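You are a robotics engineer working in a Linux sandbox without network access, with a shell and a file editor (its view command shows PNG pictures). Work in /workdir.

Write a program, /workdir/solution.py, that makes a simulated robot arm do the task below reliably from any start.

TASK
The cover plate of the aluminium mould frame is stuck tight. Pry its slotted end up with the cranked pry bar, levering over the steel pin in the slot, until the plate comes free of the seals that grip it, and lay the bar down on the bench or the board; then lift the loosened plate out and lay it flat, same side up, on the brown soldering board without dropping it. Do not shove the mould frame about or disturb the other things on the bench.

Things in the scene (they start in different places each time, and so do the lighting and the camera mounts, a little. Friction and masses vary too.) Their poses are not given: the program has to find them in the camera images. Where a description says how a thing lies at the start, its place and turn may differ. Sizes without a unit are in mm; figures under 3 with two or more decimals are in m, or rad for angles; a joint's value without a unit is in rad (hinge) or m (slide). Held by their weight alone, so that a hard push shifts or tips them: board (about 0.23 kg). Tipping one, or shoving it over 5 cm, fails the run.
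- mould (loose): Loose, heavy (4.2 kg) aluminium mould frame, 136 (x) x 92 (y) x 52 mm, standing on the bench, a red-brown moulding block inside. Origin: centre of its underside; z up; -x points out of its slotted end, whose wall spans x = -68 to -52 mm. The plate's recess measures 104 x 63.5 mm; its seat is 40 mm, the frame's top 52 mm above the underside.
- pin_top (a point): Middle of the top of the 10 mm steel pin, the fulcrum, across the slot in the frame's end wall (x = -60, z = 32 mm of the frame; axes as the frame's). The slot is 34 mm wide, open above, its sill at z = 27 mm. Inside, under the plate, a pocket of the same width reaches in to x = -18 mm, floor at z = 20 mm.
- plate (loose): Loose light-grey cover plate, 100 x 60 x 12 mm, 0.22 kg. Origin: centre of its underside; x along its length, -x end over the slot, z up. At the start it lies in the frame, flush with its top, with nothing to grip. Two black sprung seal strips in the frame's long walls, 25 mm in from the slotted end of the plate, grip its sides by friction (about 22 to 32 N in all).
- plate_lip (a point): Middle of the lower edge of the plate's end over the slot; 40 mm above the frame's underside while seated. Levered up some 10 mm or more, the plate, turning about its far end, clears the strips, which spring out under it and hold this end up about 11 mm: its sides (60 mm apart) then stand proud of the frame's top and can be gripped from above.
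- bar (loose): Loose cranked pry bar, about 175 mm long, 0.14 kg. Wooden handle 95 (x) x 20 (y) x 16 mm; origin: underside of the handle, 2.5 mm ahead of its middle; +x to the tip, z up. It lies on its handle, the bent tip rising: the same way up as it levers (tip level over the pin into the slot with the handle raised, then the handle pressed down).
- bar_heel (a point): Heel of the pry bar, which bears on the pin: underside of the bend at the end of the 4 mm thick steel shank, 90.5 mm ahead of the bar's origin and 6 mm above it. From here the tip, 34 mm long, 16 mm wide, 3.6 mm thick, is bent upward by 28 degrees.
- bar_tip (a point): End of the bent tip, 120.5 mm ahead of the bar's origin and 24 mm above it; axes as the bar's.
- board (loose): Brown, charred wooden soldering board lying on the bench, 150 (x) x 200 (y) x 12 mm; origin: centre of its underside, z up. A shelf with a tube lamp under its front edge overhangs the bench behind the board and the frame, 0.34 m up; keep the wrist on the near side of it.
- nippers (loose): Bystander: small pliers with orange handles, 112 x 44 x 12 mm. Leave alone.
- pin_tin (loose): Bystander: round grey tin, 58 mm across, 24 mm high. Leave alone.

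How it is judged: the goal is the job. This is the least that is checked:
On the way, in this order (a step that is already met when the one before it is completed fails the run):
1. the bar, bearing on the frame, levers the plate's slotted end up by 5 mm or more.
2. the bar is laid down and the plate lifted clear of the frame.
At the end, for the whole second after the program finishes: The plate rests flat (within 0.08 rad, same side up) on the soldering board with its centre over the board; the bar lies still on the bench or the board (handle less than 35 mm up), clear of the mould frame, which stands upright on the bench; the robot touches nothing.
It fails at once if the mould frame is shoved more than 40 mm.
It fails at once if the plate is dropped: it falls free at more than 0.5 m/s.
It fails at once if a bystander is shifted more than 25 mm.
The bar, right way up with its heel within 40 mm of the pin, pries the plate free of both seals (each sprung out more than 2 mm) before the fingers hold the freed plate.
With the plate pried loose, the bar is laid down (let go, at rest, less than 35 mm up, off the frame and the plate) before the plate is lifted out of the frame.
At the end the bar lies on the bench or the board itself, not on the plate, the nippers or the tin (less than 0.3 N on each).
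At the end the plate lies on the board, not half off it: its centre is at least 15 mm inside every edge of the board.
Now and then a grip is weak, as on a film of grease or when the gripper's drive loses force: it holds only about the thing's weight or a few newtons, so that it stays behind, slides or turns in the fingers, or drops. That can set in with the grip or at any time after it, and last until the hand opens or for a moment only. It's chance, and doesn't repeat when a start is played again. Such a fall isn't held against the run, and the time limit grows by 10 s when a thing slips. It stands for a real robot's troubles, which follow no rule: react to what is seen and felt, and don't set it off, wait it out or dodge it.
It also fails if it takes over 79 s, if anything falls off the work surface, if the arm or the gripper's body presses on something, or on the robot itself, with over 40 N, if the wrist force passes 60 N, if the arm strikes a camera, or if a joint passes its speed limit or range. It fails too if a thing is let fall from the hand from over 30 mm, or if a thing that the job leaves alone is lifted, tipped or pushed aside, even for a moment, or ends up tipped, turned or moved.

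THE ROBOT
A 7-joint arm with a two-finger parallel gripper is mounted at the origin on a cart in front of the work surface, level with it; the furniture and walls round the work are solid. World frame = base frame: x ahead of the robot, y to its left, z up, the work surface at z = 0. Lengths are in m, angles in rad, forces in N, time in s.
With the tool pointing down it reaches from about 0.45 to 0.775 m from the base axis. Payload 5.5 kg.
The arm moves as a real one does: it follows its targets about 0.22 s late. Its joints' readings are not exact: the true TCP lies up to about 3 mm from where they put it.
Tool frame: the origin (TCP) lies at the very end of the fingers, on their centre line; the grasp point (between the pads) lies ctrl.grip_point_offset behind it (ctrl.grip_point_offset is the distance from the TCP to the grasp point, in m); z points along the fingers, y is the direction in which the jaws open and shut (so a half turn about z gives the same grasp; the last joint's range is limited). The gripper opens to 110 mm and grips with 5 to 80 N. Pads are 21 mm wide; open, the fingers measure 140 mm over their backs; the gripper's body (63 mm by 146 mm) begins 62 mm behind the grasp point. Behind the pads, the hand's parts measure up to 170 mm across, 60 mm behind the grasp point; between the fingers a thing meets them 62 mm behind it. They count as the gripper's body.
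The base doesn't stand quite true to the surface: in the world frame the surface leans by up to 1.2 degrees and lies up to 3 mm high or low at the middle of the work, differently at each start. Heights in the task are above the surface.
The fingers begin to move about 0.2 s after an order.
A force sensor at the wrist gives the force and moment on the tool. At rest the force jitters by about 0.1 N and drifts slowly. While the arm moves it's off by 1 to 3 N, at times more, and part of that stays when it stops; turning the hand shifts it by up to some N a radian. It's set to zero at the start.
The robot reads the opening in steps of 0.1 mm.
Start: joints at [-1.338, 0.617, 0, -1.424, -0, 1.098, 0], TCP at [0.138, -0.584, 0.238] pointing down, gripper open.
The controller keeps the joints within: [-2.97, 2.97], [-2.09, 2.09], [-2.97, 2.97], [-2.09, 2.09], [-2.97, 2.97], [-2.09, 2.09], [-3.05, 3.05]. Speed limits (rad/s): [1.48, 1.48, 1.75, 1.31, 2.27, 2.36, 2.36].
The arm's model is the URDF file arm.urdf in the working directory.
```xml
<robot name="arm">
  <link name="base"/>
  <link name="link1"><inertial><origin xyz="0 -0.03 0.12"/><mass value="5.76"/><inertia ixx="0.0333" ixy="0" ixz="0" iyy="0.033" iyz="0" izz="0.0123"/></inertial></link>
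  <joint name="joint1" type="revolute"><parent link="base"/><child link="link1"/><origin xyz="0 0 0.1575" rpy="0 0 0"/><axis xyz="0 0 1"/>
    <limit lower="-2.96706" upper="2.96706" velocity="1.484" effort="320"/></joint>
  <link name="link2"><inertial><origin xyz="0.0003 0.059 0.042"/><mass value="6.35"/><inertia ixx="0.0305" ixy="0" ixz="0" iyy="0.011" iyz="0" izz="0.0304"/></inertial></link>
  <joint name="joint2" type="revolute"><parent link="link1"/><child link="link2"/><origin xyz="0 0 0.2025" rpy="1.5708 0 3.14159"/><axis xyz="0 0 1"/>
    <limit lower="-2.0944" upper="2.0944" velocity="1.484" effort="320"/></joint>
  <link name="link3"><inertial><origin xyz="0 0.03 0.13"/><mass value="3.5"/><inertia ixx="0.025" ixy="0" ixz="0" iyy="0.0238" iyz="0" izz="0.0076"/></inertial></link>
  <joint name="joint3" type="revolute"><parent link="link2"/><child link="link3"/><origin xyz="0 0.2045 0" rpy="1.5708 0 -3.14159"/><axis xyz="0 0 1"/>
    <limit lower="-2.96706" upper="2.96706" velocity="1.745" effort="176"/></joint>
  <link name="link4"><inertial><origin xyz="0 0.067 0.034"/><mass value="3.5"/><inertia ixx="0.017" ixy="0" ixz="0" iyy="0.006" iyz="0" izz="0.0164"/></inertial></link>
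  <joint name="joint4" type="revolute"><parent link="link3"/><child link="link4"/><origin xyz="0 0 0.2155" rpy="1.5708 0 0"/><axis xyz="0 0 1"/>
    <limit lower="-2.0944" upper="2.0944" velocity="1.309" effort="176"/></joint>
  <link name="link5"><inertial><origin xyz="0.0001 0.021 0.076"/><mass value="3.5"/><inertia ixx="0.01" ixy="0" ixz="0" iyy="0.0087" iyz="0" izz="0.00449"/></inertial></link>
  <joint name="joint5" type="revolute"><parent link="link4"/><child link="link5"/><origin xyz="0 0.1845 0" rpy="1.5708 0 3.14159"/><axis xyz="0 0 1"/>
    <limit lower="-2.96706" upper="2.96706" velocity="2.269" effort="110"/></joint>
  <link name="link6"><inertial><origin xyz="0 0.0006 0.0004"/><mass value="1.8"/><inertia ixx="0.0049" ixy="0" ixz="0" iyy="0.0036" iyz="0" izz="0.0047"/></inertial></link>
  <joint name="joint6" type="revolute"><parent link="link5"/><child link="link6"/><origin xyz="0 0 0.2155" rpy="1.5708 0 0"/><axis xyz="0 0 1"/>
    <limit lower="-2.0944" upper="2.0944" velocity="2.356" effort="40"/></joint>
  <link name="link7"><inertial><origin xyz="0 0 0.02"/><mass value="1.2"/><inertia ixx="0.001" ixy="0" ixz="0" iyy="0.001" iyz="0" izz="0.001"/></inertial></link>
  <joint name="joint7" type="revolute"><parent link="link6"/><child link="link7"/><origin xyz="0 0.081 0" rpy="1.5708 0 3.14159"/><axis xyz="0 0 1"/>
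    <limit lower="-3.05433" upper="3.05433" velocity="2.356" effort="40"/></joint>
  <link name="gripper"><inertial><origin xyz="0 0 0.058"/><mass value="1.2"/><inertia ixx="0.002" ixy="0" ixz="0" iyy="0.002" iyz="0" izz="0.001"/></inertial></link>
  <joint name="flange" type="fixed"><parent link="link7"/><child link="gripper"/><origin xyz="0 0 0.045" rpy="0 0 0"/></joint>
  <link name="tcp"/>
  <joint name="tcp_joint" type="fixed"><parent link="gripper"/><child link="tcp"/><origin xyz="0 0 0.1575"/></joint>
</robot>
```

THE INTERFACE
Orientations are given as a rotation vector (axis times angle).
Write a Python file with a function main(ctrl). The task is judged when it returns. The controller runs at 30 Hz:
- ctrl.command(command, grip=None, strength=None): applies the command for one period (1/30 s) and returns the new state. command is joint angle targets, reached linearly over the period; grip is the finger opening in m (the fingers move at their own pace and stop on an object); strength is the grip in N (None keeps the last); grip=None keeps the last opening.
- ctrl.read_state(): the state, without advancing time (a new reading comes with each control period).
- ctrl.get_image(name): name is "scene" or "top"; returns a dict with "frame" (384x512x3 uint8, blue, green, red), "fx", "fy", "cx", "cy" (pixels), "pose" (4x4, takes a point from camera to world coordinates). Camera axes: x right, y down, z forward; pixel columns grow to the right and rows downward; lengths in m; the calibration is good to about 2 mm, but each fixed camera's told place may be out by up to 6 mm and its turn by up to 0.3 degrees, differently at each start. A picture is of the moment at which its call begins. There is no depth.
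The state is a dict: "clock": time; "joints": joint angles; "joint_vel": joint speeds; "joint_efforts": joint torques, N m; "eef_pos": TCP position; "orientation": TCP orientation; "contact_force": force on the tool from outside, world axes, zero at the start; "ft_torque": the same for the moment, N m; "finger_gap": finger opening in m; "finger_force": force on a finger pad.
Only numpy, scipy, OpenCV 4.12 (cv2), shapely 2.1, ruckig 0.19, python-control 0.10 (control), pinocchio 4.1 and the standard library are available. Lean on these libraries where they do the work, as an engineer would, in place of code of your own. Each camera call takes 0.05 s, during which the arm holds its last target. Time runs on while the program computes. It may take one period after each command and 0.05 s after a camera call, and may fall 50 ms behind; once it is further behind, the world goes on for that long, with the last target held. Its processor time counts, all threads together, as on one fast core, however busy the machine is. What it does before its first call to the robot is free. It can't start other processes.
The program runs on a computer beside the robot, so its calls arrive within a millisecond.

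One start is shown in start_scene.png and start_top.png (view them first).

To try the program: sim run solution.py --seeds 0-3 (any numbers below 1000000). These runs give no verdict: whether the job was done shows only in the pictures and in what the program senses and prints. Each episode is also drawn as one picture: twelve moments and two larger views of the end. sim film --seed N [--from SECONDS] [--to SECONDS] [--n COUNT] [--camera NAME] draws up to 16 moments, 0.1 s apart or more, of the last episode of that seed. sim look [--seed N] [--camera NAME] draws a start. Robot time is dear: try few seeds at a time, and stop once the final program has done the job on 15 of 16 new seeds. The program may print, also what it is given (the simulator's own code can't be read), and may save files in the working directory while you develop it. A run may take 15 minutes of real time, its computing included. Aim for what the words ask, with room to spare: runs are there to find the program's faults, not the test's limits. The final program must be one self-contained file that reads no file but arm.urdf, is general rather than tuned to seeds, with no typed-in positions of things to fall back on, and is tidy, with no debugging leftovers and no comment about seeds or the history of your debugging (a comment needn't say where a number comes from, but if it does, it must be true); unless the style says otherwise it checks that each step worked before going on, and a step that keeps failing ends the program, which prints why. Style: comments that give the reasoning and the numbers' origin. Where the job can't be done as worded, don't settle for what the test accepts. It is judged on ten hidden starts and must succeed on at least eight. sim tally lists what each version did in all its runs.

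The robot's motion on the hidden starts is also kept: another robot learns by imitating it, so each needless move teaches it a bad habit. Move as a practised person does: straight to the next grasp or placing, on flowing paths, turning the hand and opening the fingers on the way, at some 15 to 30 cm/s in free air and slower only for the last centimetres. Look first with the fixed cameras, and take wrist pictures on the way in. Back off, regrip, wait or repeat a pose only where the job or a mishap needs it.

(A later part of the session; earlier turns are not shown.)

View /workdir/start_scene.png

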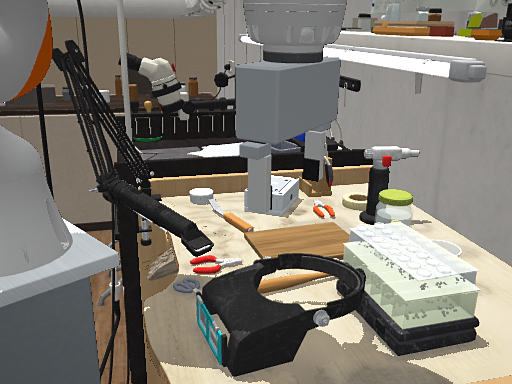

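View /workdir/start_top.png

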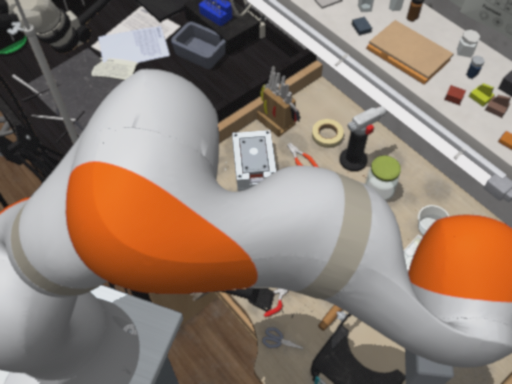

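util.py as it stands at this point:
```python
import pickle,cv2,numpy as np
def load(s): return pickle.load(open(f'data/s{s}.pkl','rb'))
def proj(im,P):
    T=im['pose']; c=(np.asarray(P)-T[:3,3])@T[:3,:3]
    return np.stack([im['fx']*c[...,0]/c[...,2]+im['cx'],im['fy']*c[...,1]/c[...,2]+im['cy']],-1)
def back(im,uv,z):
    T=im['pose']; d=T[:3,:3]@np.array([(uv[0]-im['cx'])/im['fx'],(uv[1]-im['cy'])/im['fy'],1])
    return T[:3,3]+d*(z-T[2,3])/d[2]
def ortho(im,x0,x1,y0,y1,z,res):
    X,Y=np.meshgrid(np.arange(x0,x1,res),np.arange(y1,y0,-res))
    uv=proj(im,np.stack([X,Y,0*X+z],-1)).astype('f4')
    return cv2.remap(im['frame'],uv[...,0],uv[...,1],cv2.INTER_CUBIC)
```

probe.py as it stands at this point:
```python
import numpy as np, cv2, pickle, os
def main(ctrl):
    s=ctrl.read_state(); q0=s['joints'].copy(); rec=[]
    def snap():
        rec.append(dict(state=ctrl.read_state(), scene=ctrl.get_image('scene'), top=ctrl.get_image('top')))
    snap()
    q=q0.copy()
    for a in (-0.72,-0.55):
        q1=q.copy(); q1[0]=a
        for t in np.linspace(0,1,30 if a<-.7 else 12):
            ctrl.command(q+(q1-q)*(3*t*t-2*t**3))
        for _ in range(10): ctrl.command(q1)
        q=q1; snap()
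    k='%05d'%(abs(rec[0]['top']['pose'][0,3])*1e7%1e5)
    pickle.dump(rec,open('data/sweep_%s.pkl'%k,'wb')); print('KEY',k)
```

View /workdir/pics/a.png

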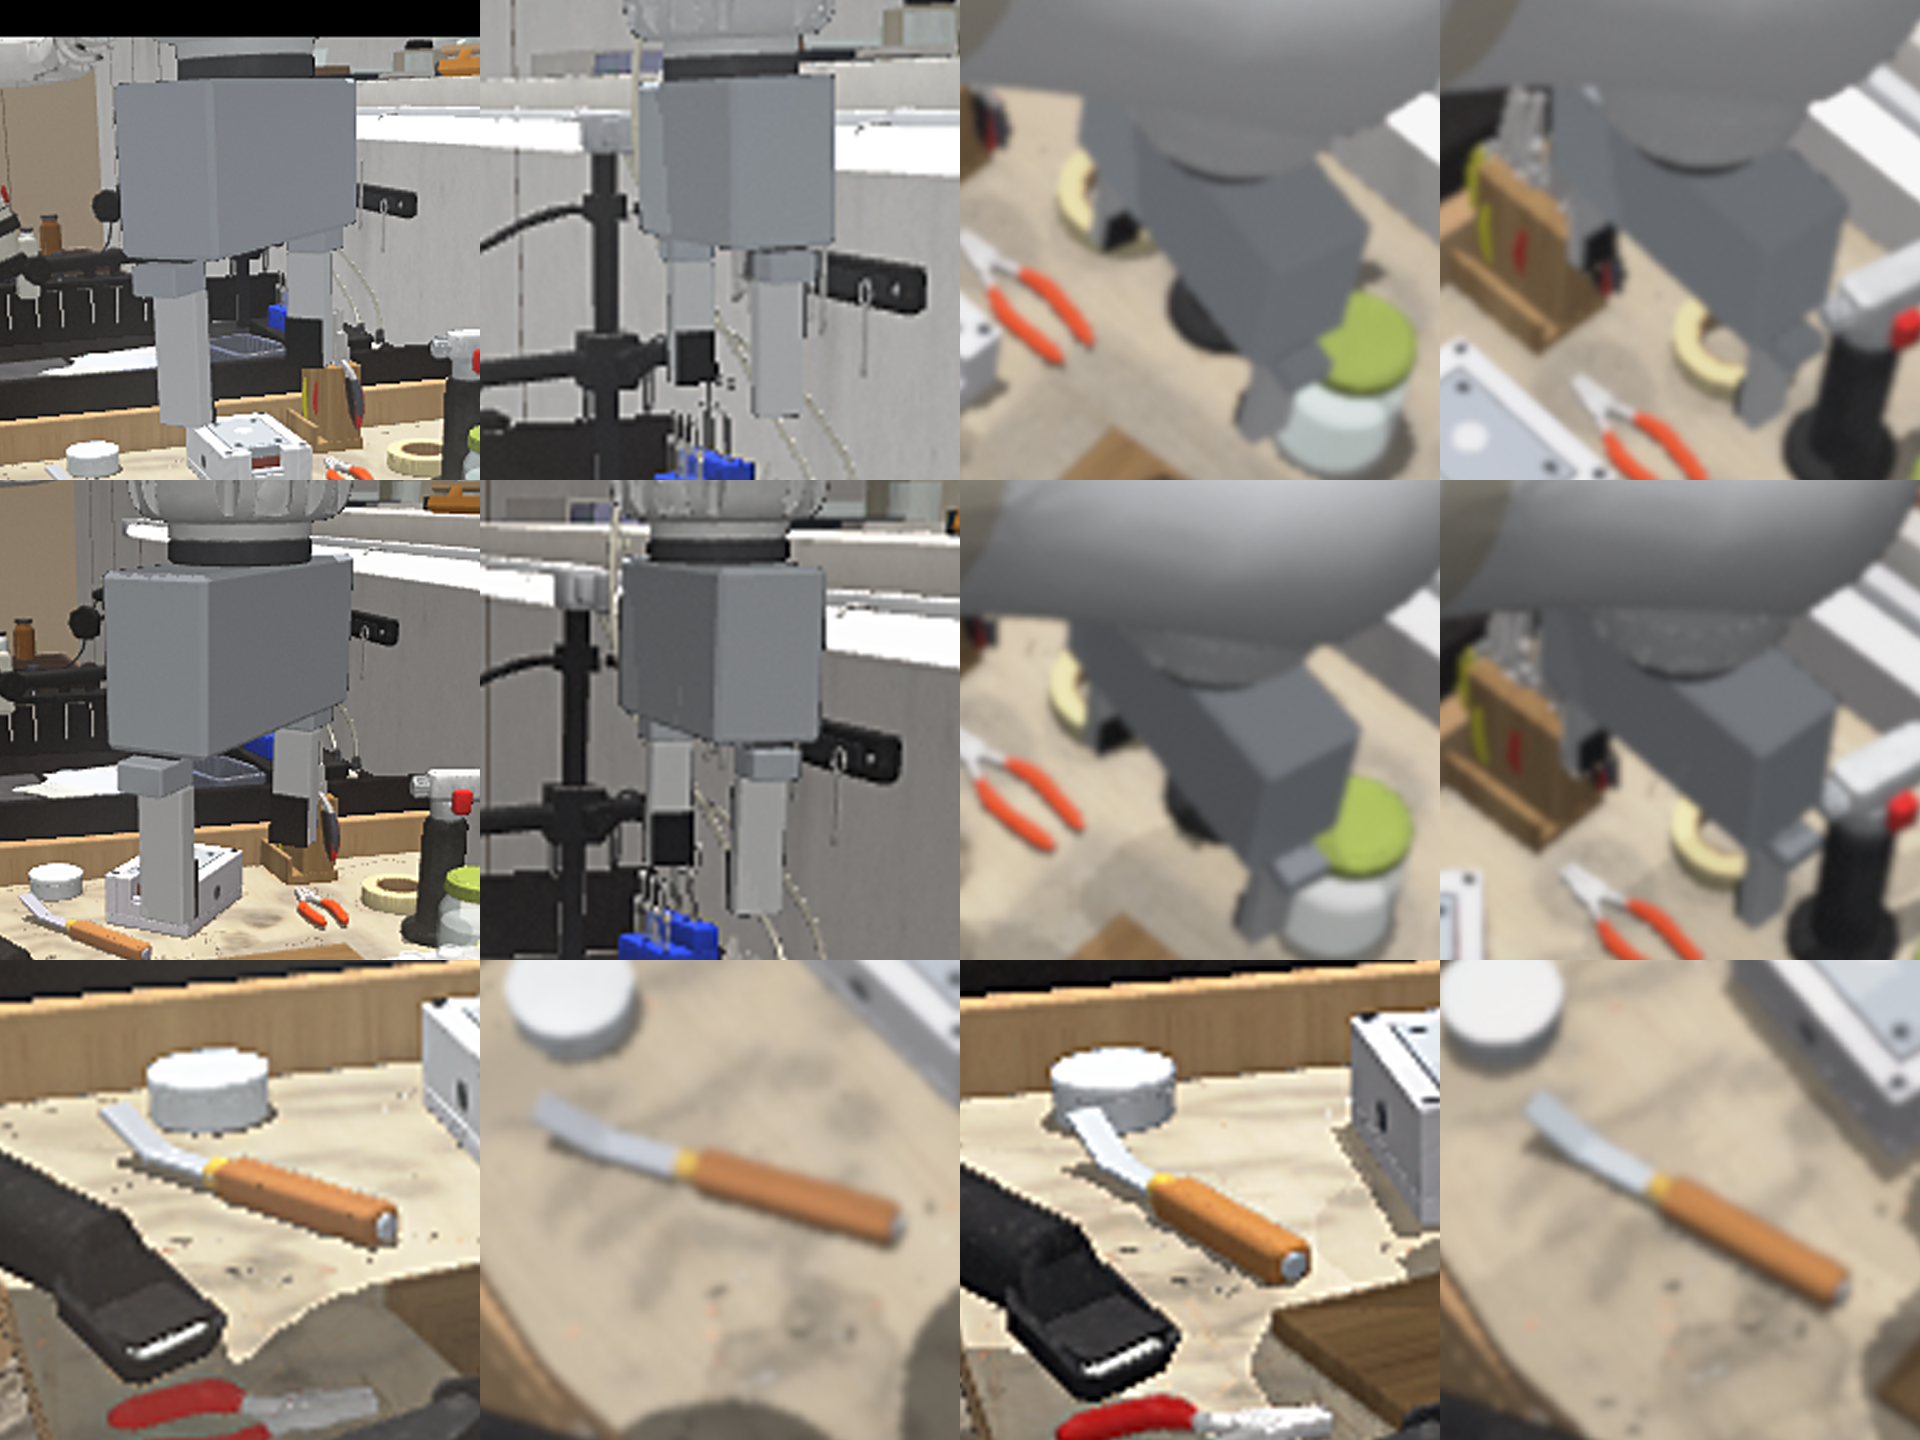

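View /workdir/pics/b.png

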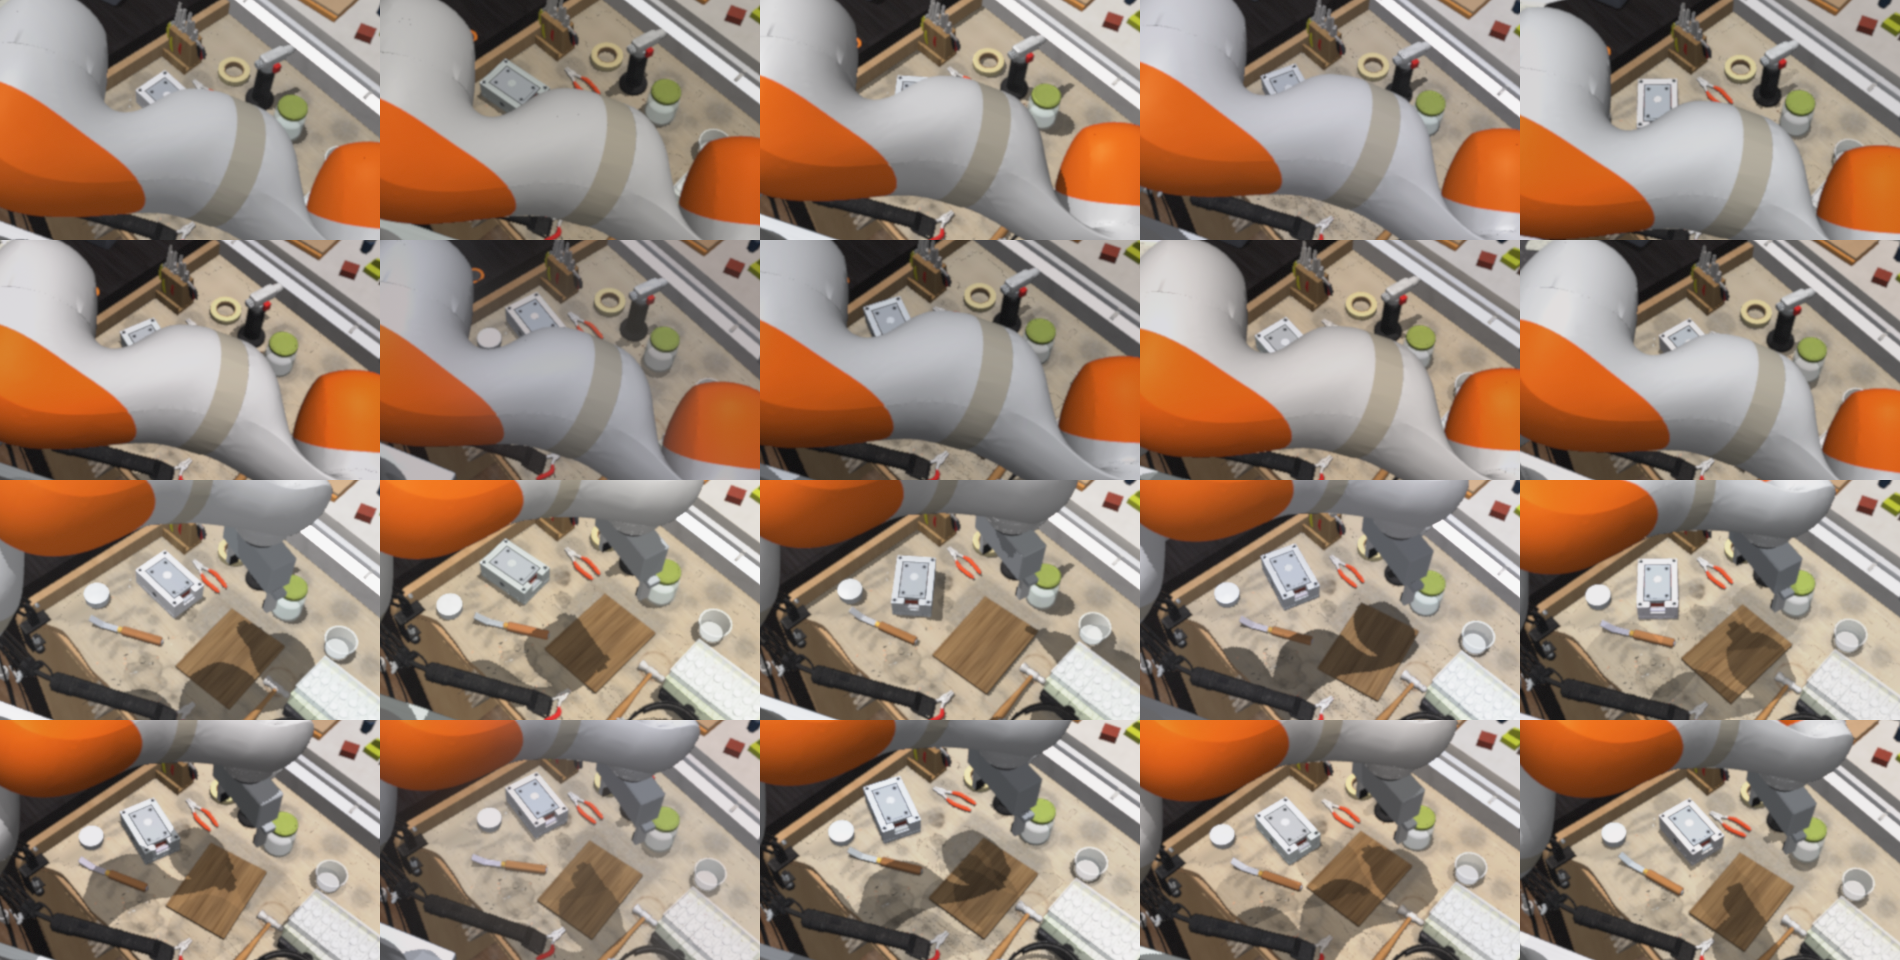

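```bash
cd /workdir; python3 - <<'E'
from util import *
r=load(0)[2]
a=np.hstack([cv2.resize(r[c]['frame'],None,fx=2,fy=2,interpolation=cv2.INTER_CUBIC) for c in('top','scene')])
cv2.imwrite('pics/a.png',a)
E
```

View /workdir/pics/a.png

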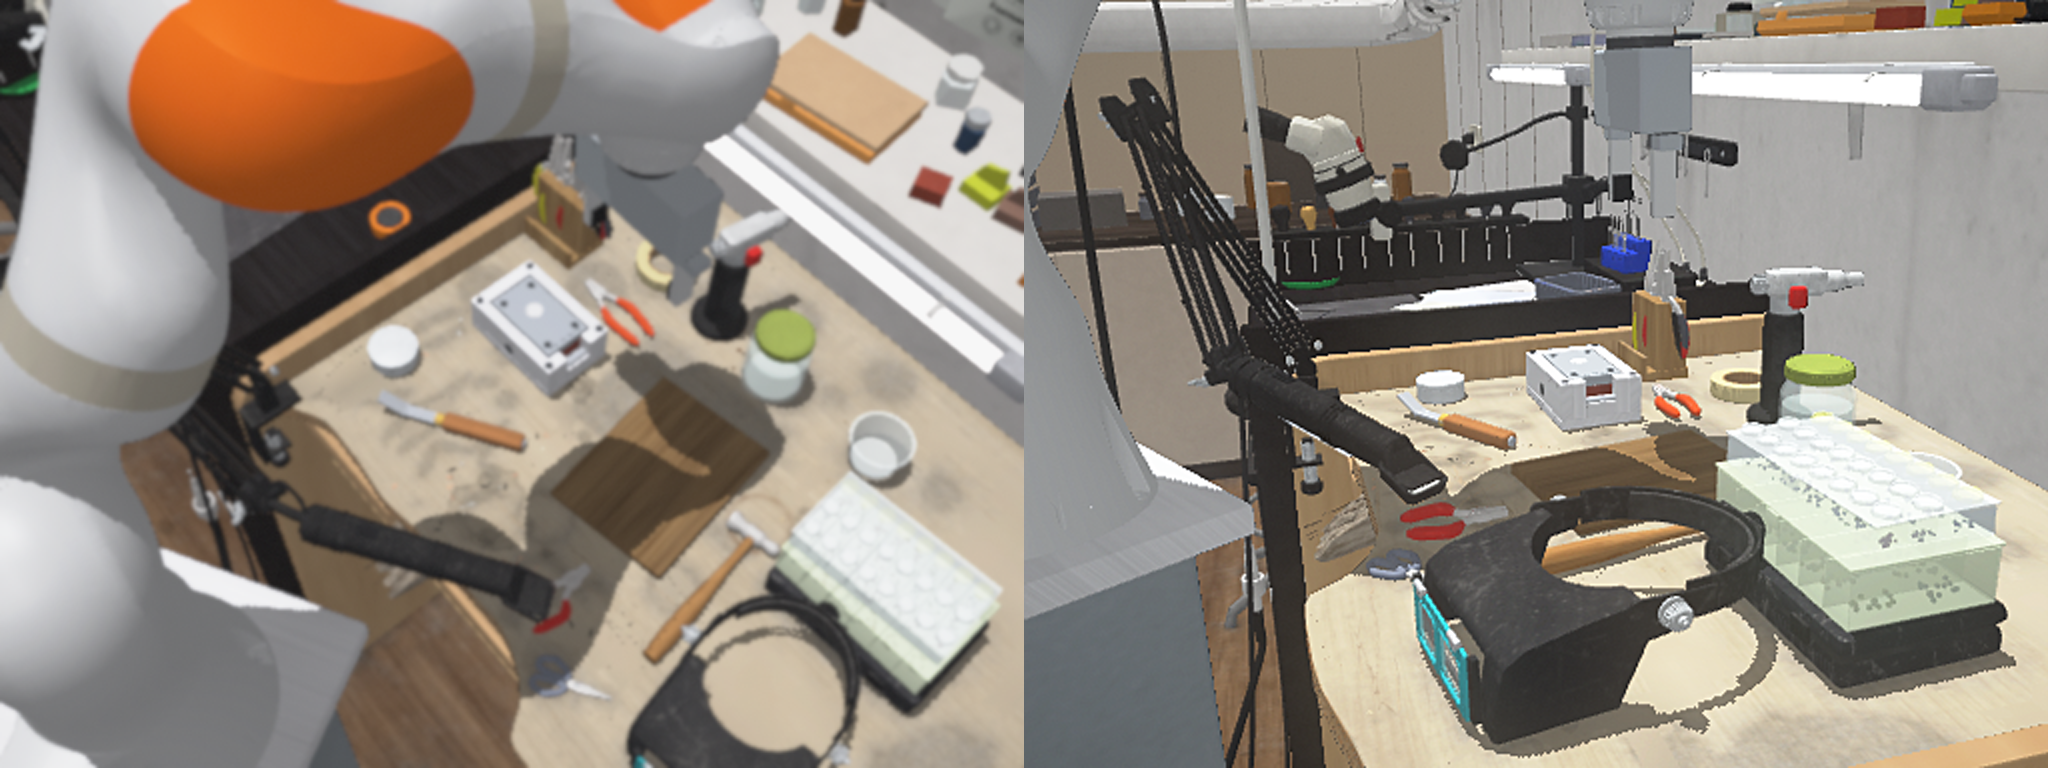

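```bash
cd /workdir; cat >> util.py <<'E'
def tri(r,a,b):
    A=np.zeros((3,3));B=np.zeros(3)
    for im,uv in ((r['top'],a),(r['scene'],b)):
        o=im['pose'][:3,3]; d=back(im,uv,o[2]-1)-o; d/=np.linalg.norm(d); M=np.eye(3)-np.outer(d,d); A+=M;B+=M@o
    P=np.linalg.solve(A,B); return P.round(3),(proj(r['top'],P)-a).round(1)
E
python3 - <<'E'
from util import *
r=load(0)[2]
for n,a,b in (('lampend',(990,362),(1922,95)),('blacktip',(540,605),(1425,485)),('blackroot',(310,525),(1240,370)),('torch',(752,256),(1797,297)),('boxc',(1000,590),(1998,500)),('jar',(785,335),(1820,365)),('rack',(548,172),(1640,292)),('clamp',(272,392),(1295,405))):
    print(n,tri(r,np.array(a)/2,(np.array(b)-[1024,0])/2))
for z in (.31,.33):print(back(r['top'],(706/2,148/2),z),back(r['top'],(985/2,370/2),z))
E
```

```text
lampend (array([ 0.424, -0.639,  0.35 ]), array([-0.3,  0.1]))
blacktip (array([ 0.218, -0.327,  0.049]), array([ 0.7, -0.7]))
blackroot (array([ 0.19 , -0.097,  0.114]), array([-0.5,  0.5]))
torch (array([ 0.641, -0.421,  0.142]), array([ 0.1, -0.1]))
boxc (array([ 0.359, -0.736,  0.104]), array([ 0.3, -0.1]))
jar (array([ 0.587, -0.48 ,  0.093]), array([ 0.4, -0.2]))
rack (array([ 0.716, -0.156,  0.101]), array([-0.8,  0.5]))
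clamp (array([0.353, 0.061, 0.008]), array([-5.3,  5.1]))
[ 0.61593993 -0.35331437  0.31      ] [ 0.44544984 -0.6447265   0.31      ]
[ 0.59633916 -0.35602497  0.33      ] [ 0.42990934 -0.64049705  0.33      ]
```

```bash
cd /workdir; cat > probe.py <<'E'
import numpy as np, cv2, pickle, pinocchio as pin
from scipy.spatial.transform import Rotation as Rot
M=pin.buildModelFromUrdf('arm.urdf'); D=M.createData(); F=M.getFrameId('tcp')
def fk(q):
    pin.framesForwardKinematics(M,D,q); return D.oMf[F].homogeneous.copy()
def ik(T,q):
    q=q.copy()
    for _ in range(6):
        C=fk(q); e=np.r_[T[:3,3]-C[:3,3],pin.log3(T[:3,:3]@C[:3,:3].T)]
        J=pin.computeFrameJacobian(M,D,q,F,pin.LOCAL_WORLD_ALIGNED); J[:,2]=0
        q+=np.linalg.pinv(J)@e
    return q
def down(p,yaw,lean=0):
    T=np.eye(4);T[:3,3]=p;T[:3,:3]=Rot.from_euler('ZYX',[yaw,lean,np.pi]).as_matrix();return T
def main(ctrl):
    s=ctrl.read_state(); S=dict(q=s['joints'].copy()); rec=[]; log=[]
    def cmd(T,g=None):
        S['q']=ik(T,S['q']); s=ctrl.command(S['q'],g); log.append((T,s)); return s
    def go(T,t,g=None):
        A=fk(S['q']); w=pin.log3(T[:3,:3]@A[:3,:3].T)
        for u in np.linspace(0,1,int(t*30)+1)[1:]:
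            k=u**3*(10-15*u+6*u*u); B=A.copy(); B[:3,3]+=k*(T[:3,3]-A[:3,3]); B[:3,:3]=pin.exp3(k*w)@A[:3,:3]; cmd(B,g)
        for _ in range(15): cmd(T,g)
    def snap(): rec.append(dict(state=ctrl.read_state(), scene=ctrl.get_image('scene'), top=ctrl.get_image('top')))
    print(Rot.from_matrix(fk(S['q'])[:3,:3]).as_euler('ZYX'))
    snap()
    go(down([.40,-.36,.18],1.57),1.8,.06); snap()
    go(down([.42,-.35,.12],1.57),.8,.06); snap()
    go(down([.42,-.35,.12],1.57,-.24),.8,.06); snap()
    go(down([.40,-.33,.08],1.57,-.24),.8,.06); snap()
    go(down([.44,-.35,.05],1.0,0),.8,.02); snap()
    go(down([.44,-.35,.05],1.0,.24),.8,.02); snap()
    go(down([.44,-.35,.025],1.0,0),.8,.06); snap()
    z=.025; f0=ctrl.read_state()['contact_force']
    while z>0:
        z-=.008/30; s=cmd(down([.44,-.35,z],1.0))
        if s['contact_force'][2]-f0[2]>3: break
    z=s['eef_pos'][2]-.0003
    for _ in range(15): cmd(down([.44,-.35,z],1.0))
    for _ in range(15): cmd(down([.44,-.35,z-.0003],1.0))
    snap()
    go(down([.44,-.35,.05],1.0,0),.6)
    pickle.dump((rec,log),open('data/p.pkl','wb'))
E
sim run probe.py --seeds 0; python3 - <<'E'
from util import *
import matplotlib; matplotlib.use('Agg'); import matplotlib.pyplot as plt
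rec,log=pickle.load(open('data/p.pkl','rb'))
cv2.imwrite('pics/a.png',np.vstack([np.hstack([r[c]['frame'][20:320] for r in rec[k:k+4]]) for k in (1,5) for c in('top','scene')]))
t=np.array([s['clock'] for T,s in log]);P=np.array([T[:3,3] for T,s in log]);E=np.array([s['eef_pos'] for T,s in log]);F=np.array([s['contact_force'] for T,s in log])
f,a=plt.subplots(5,1,figsize=(16,14))
a[0].plot(t,P[:,2],t,E[:,2]);a[1].plot(t,(P-E)*1e3);a[1].set_ylim(-3,3);a[2].plot(t,F);a[3].plot(t,[s['finger_gap'] for T,s in log]);a[4].plot(t,[s['ft_torque'] for T,s in log])
for x in a:x.grid()
plt.tight_layout();plt.savefig('pics/b.png',dpi=90)
i=np.argmax(F[:,2]>3.5)
for k in range(len(t)-75,len(t)-25): print('%.3f %.2f %.2f'%(t[k],P[k,2]*1e3,E[k,2]*1e3),F[k].round(2),log[k][1]['ft_torque'].round(3))
E
```

View /workdir/pics/a.png

View /workdir/pics/b.png

```text
seed 0: ran (16.2 s)
  peaks (forces smoothed over 0.04 s; joint_speed as a share of its limit): {'wrist_N': 30.85, 'joint_speed': 0.71}
  printed:
    [1.80359086e+00 1.59645618e-03 3.14158944e+00]
seed 0 drawn, picture: /workdir/pics/film_16_0.png
1 run
12.333 13.53 15.19 [0.09 0.39 0.23] [0.007 0.002 0.001]
12.367 13.27 14.93 [0.   0.3  0.04] [ 0.005 -0.004 -0.006]
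12.400 13.00 14.66 [-0.41  0.18 -0.1 ] [-0.001 -0.     0.   ]
12.433 12.73 14.39 [-0.14  0.19  0.01] [-0.009  0.005 -0.006]
12.467 12.47 14.13 [-0.05  0.38  0.06] [-0.006 -0.01   0.001]
12.500 12.20 13.86 [0.42 0.26 0.04] [-0.007 -0.016 -0.01 ]
12.533 11.93 13.60 [0.31 0.5  0.11] [ 0.    -0.013 -0.005]
12.567 11.67 13.33 [ 0.3   0.5  -0.09] [ 0.004 -0.009 -0.   ]
12.600 11.40 13.06 [0.55 0.33 0.1 ] [-0.003 -0.02  -0.004]
12.633 11.13 12.79 [0.04 0.21 0.15] [-0.006 -0.002 -0.   ]
12.667 10.87 12.53 [0.04 0.   0.28] [ 0.059  0.025 -0.005]
12.700 10.60 12.35 [-1.71  1.68 17.93] [ 0.743  0.991 -0.01 ]
12.733 12.05 12.28 [-3.37  3.01 27.12] [ 1.189  1.556 -0.025]
12.767 12.05 12.22 [-4.32  3.99 34.03] [ 1.518  2.004 -0.026]
12.800 12.05 12.24 [-4.3   4.19 31.74] [ 1.473  1.937 -0.026]
12.833 12.05 12.27 [-4.    3.79 28.56] [ 1.359  1.776 -0.028]
12.867 12.05 12.29 [-3.78  3.53 25.83] [ 1.255  1.635 -0.02 ]
12.900 12.05 12.30 [-3.54  3.51 23.77] [ 1.182  1.533 -0.017]
12.933 12.05 12.32 [-2.88  2.85 21.5 ] [ 1.035  1.326 -0.016]
12.967 12.05 12.34 [-2.59  2.5  20.16] [ 0.96   1.24  -0.028]
13.000 12.05 12.35 [-2.37  2.41 18.86] [ 0.905  1.167 -0.022]
13.033 12.05 12.35 [-2.28  2.35 18.18] [ 0.873  1.112 -0.016]
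13.067 12.05 12.36 [-2.02  2.28 17.43] [ 0.834  1.072 -0.015]
13.100 12.05 12.36 [-2.03  2.21 16.78] [ 0.812  1.03  -0.015]
13.133 12.05 12.37 [-2.05  2.15 16.68] [ 0.79   1.014 -0.024]
13.167 12.05 12.37 [-1.95  2.16 16.33] [ 0.775  0.992 -0.023]
13.200 12.05 12.37 [-1.86  2.07 16.16] [ 0.766  0.983 -0.019]
13.233 11.75 12.37 [-1.84  2.05 15.88] [ 0.756  0.966 -0.02 ]
13.267 11.75 12.37 [-1.93  2.07 16.17] [ 0.761  0.98  -0.019]
13.300 11.75 12.35 [-2.05  2.01 17.74] [ 0.82   1.065 -0.026]
13.333 11.75 12.34 [-2.29  2.22 19.46] [ 0.881  1.145 -0.019]
13.367 11.75 12.33 [-2.39  2.35 20.83] [ 0.919  1.194 -0.023]
13.400 11.75 12.32 [-2.62  2.47 21.91] [ 0.982  1.277 -0.014]
13.433 11.75 12.31 [-2.87  2.66 22.82] [ 1.02   1.337 -0.023]
13.467 11.75 12.31 [-2.88  2.82 23.35] [ 1.056  1.372 -0.027]
13.500 11.75 12.30 [-2.96  2.78 23.95] [ 1.079  1.411 -0.025]
13.533 11.75 12.30 [-3.01  2.91 24.33] [ 1.097  1.44  -0.019]
13.567 11.75 12.30 [-3.23  2.91 24.61] [ 1.112  1.458 -0.028]
13.600 11.75 12.30 [-3.22  2.89 24.88] [ 1.127  1.467 -0.027]
13.633 11.75 12.30 [-3.17  2.98 25.09] [ 1.132  1.482 -0.026]
13.667 11.75 12.30 [-3.11  3.   25.1 ] [ 1.139  1.488 -0.026]
13.700 11.75 12.29 [-3.16  2.98 25.22] [ 1.141  1.492 -0.019]
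13.833 11.81 12.29 [-3.36  3.   25.39] [ 1.161  1.503 -0.031]
13.867 12.19 12.29 [-3.27  2.99 25.45] [ 1.152  1.499 -0.024]
13.900 13.11 12.30 [-3.2   2.87 24.46] [ 1.12   1.455 -0.029]
13.933 14.67 12.33 [-2.86  2.65 20.64] [ 0.972  1.266 -0.025]
13.967 16.91 12.42 [-1.91  1.58 10.94] [ 0.576  0.725 -0.009]
14.000 19.78 12.61 [ 0.19  0.24 -0.42] [-0.    -0.003 -0.009]
14.033 23.16 13.10 [-0.11  0.35 -0.85] [-0.001 -0.003  0.001]
14.067 26.92 14.04 [ 0.08  0.45 -0.71] [-0.006  0.002 -0.009]
```

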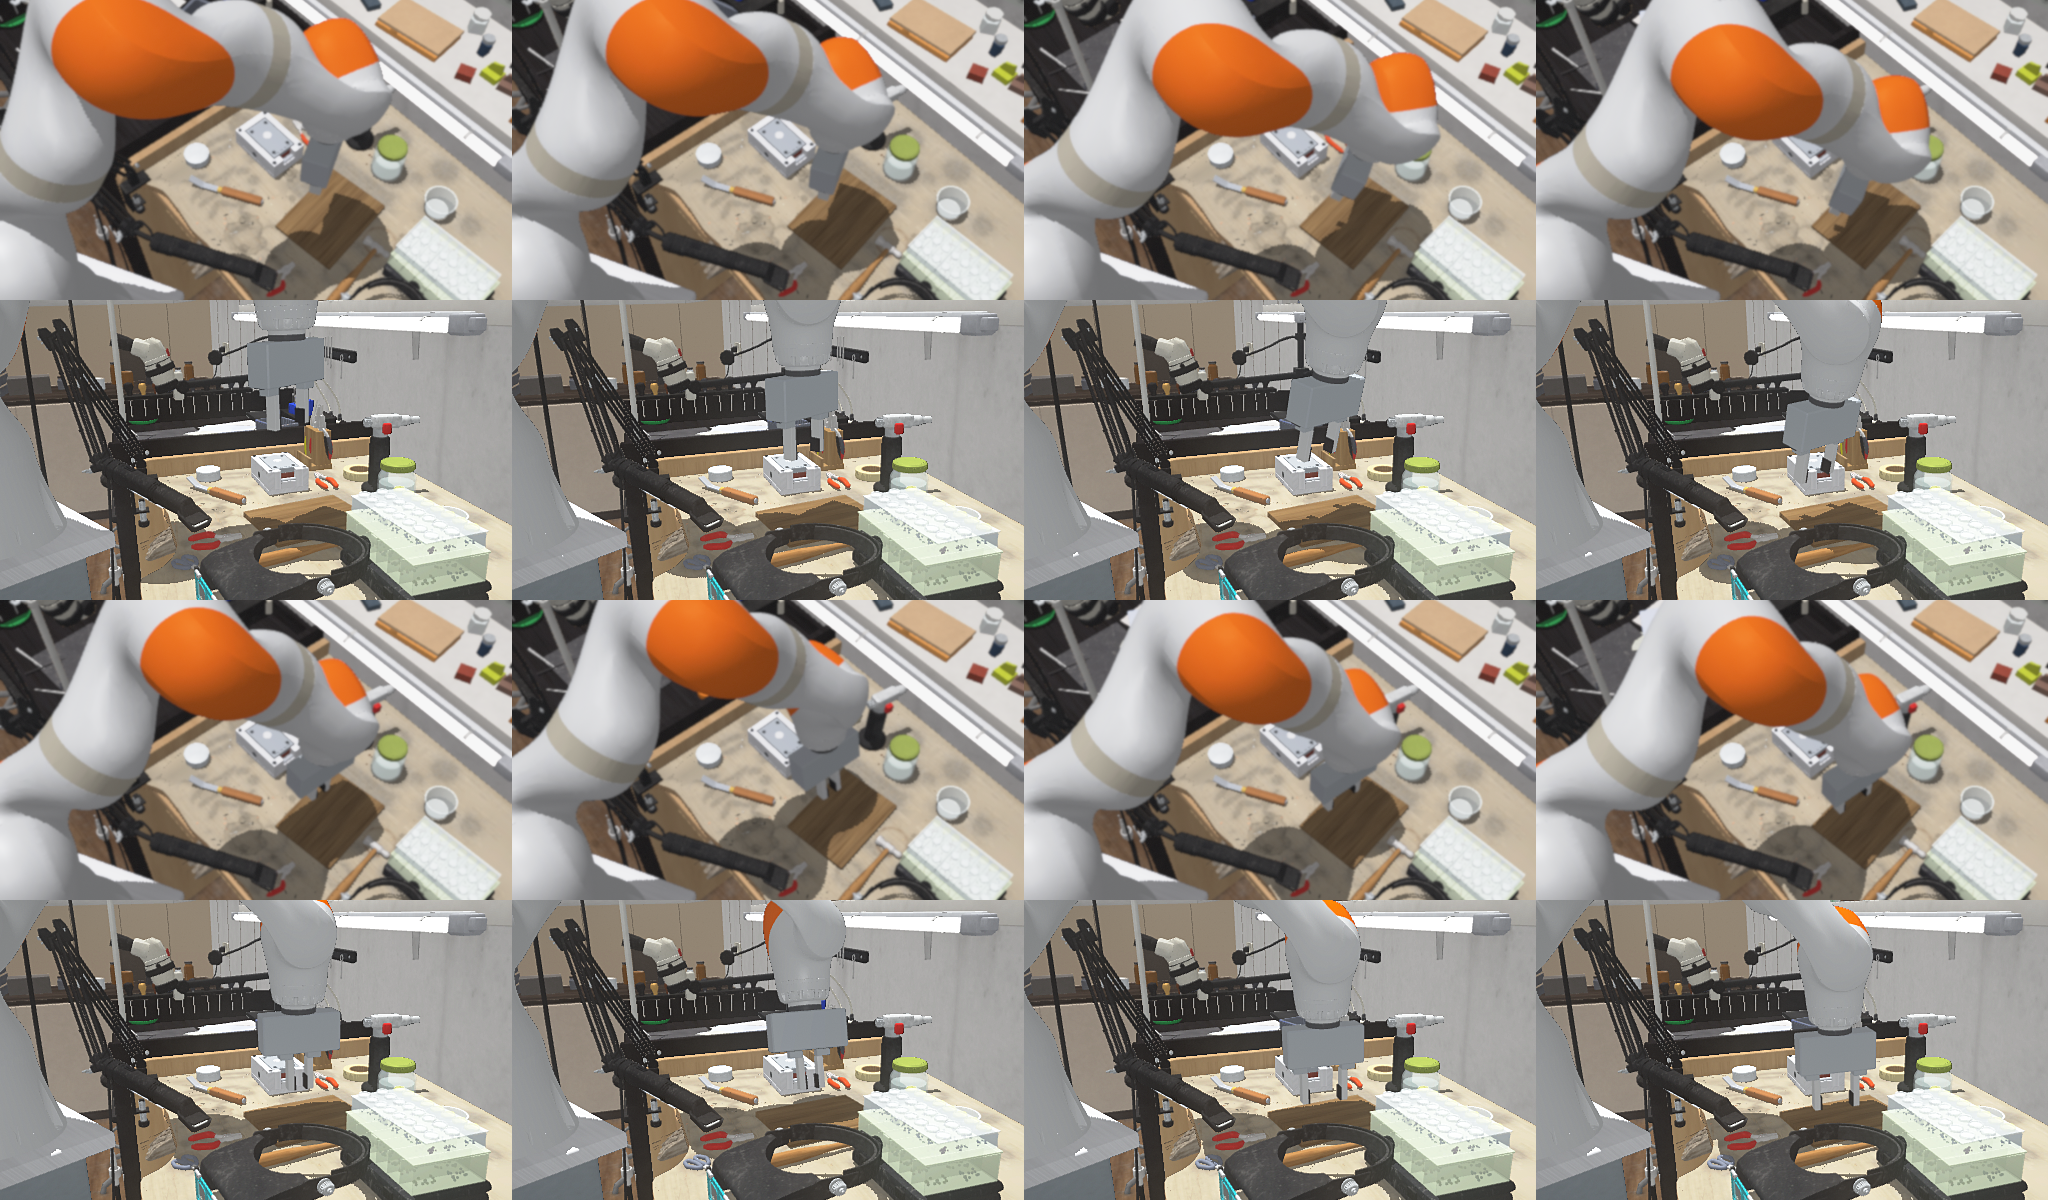

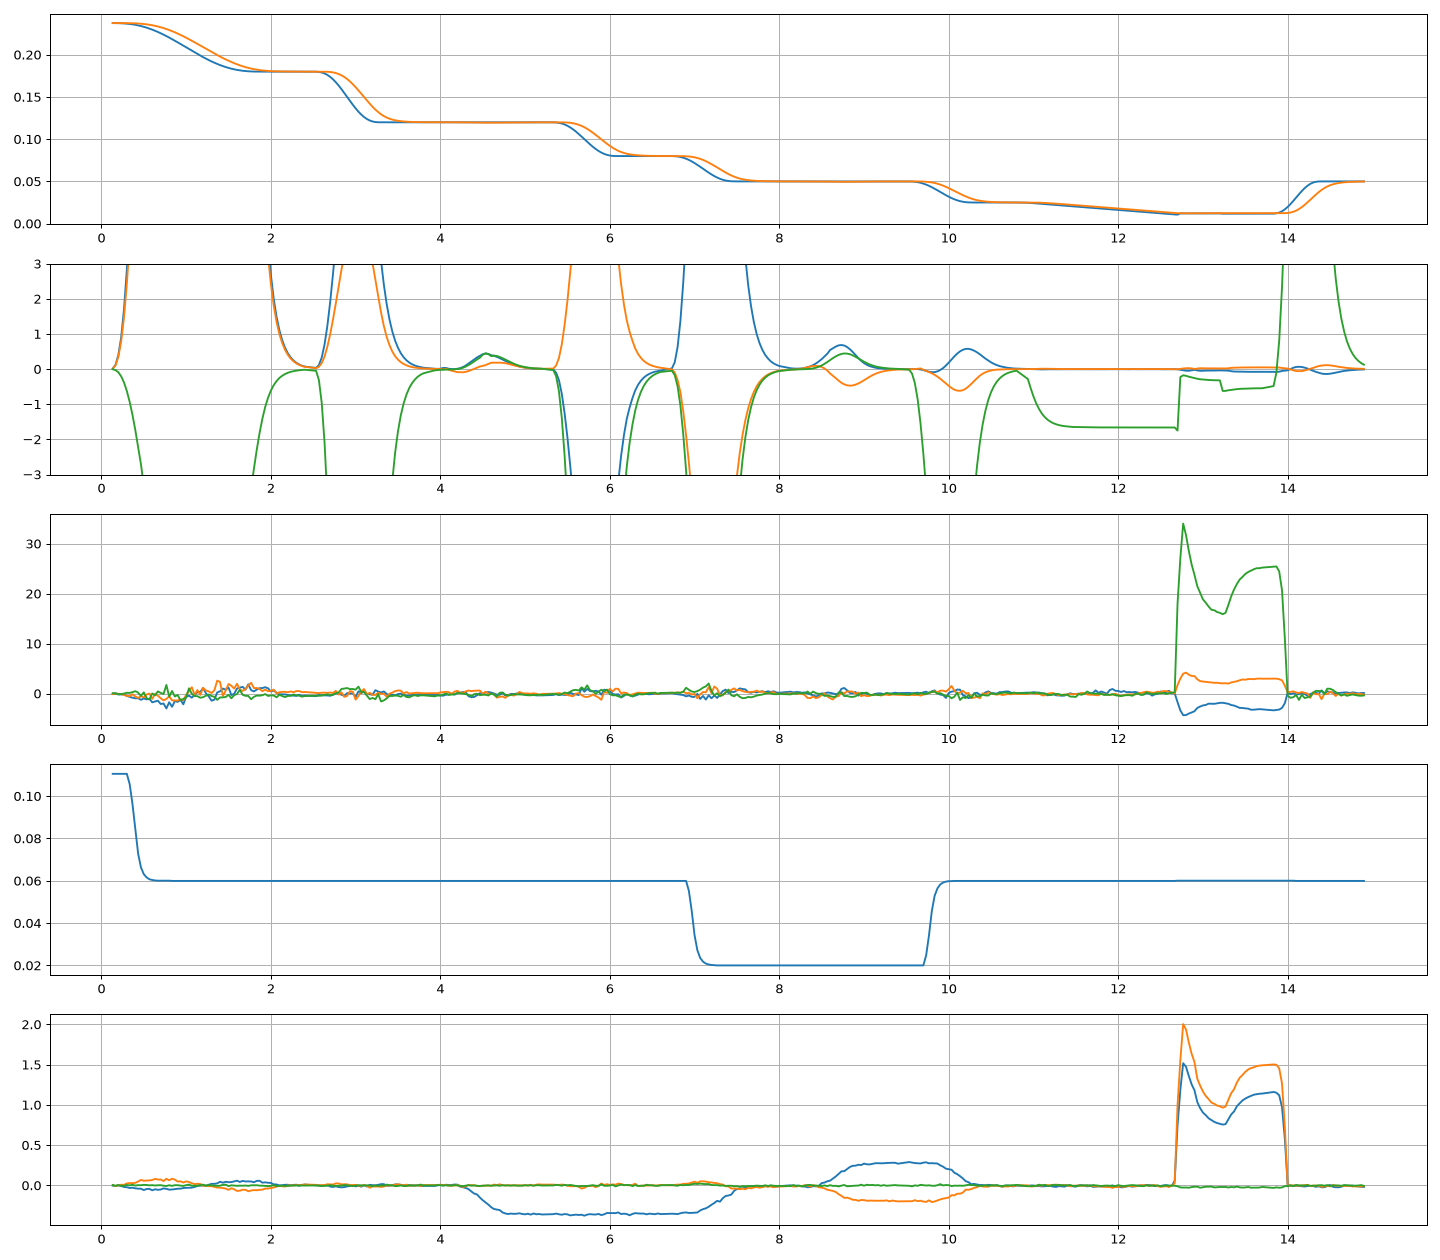

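```bash
cd /workdir; python3 - <<'E'
from util import *
import matplotlib; matplotlib.use('Agg'); import matplotlib.pyplot as plt
f,a=plt.subplots(4,5,figsize=(20,17))
for s in range(10):
    o=ortho(load(s)[1]['top'],.25,.7,-.55,.05,.012,.0025).astype('f4')+2
    L=np.log(o); rg=L[...,2]-L[...,1]; rb=L[...,2]-L[...,0]
    print(s,np.median(rg).round(3),np.median(rb).round(3),np.median(o.reshape(-1,3),0))
    i=a[s//5,s%5].imshow(rg-np.median(rg),vmin=-.2,vmax=.8,cmap='nipy_spectral');j=a[2+s//5,s%5].imshow(rb-np.median(rb),vmin=-.5,vmax=1.2,cmap='nipy_spectral')
plt.colorbar(i);plt.colorbar(j);plt.tight_layout();plt.savefig('pics/a.png',dpi=90)
E
```

View /workdir/pics/a.png

```text
0 0.073 0.195 [130. 154. 170.]
1 0.086 0.236 [133. 159. 178.]
2 0.081 0.215 [134. 160. 173.]
3 0.076 0.18 [126. 152. 168.]
4 0.072 0.2 [130. 150. 166.]
5 0.092 0.225 [110. 135. 157.]
6 0.075 0.178 [140. 155. 168.]
7 0.072 0.191 [123. 149. 165.]
8 0.101 0.249 [114. 136. 159.]
9 0.078 0.207 [136. 157. 175.]
```

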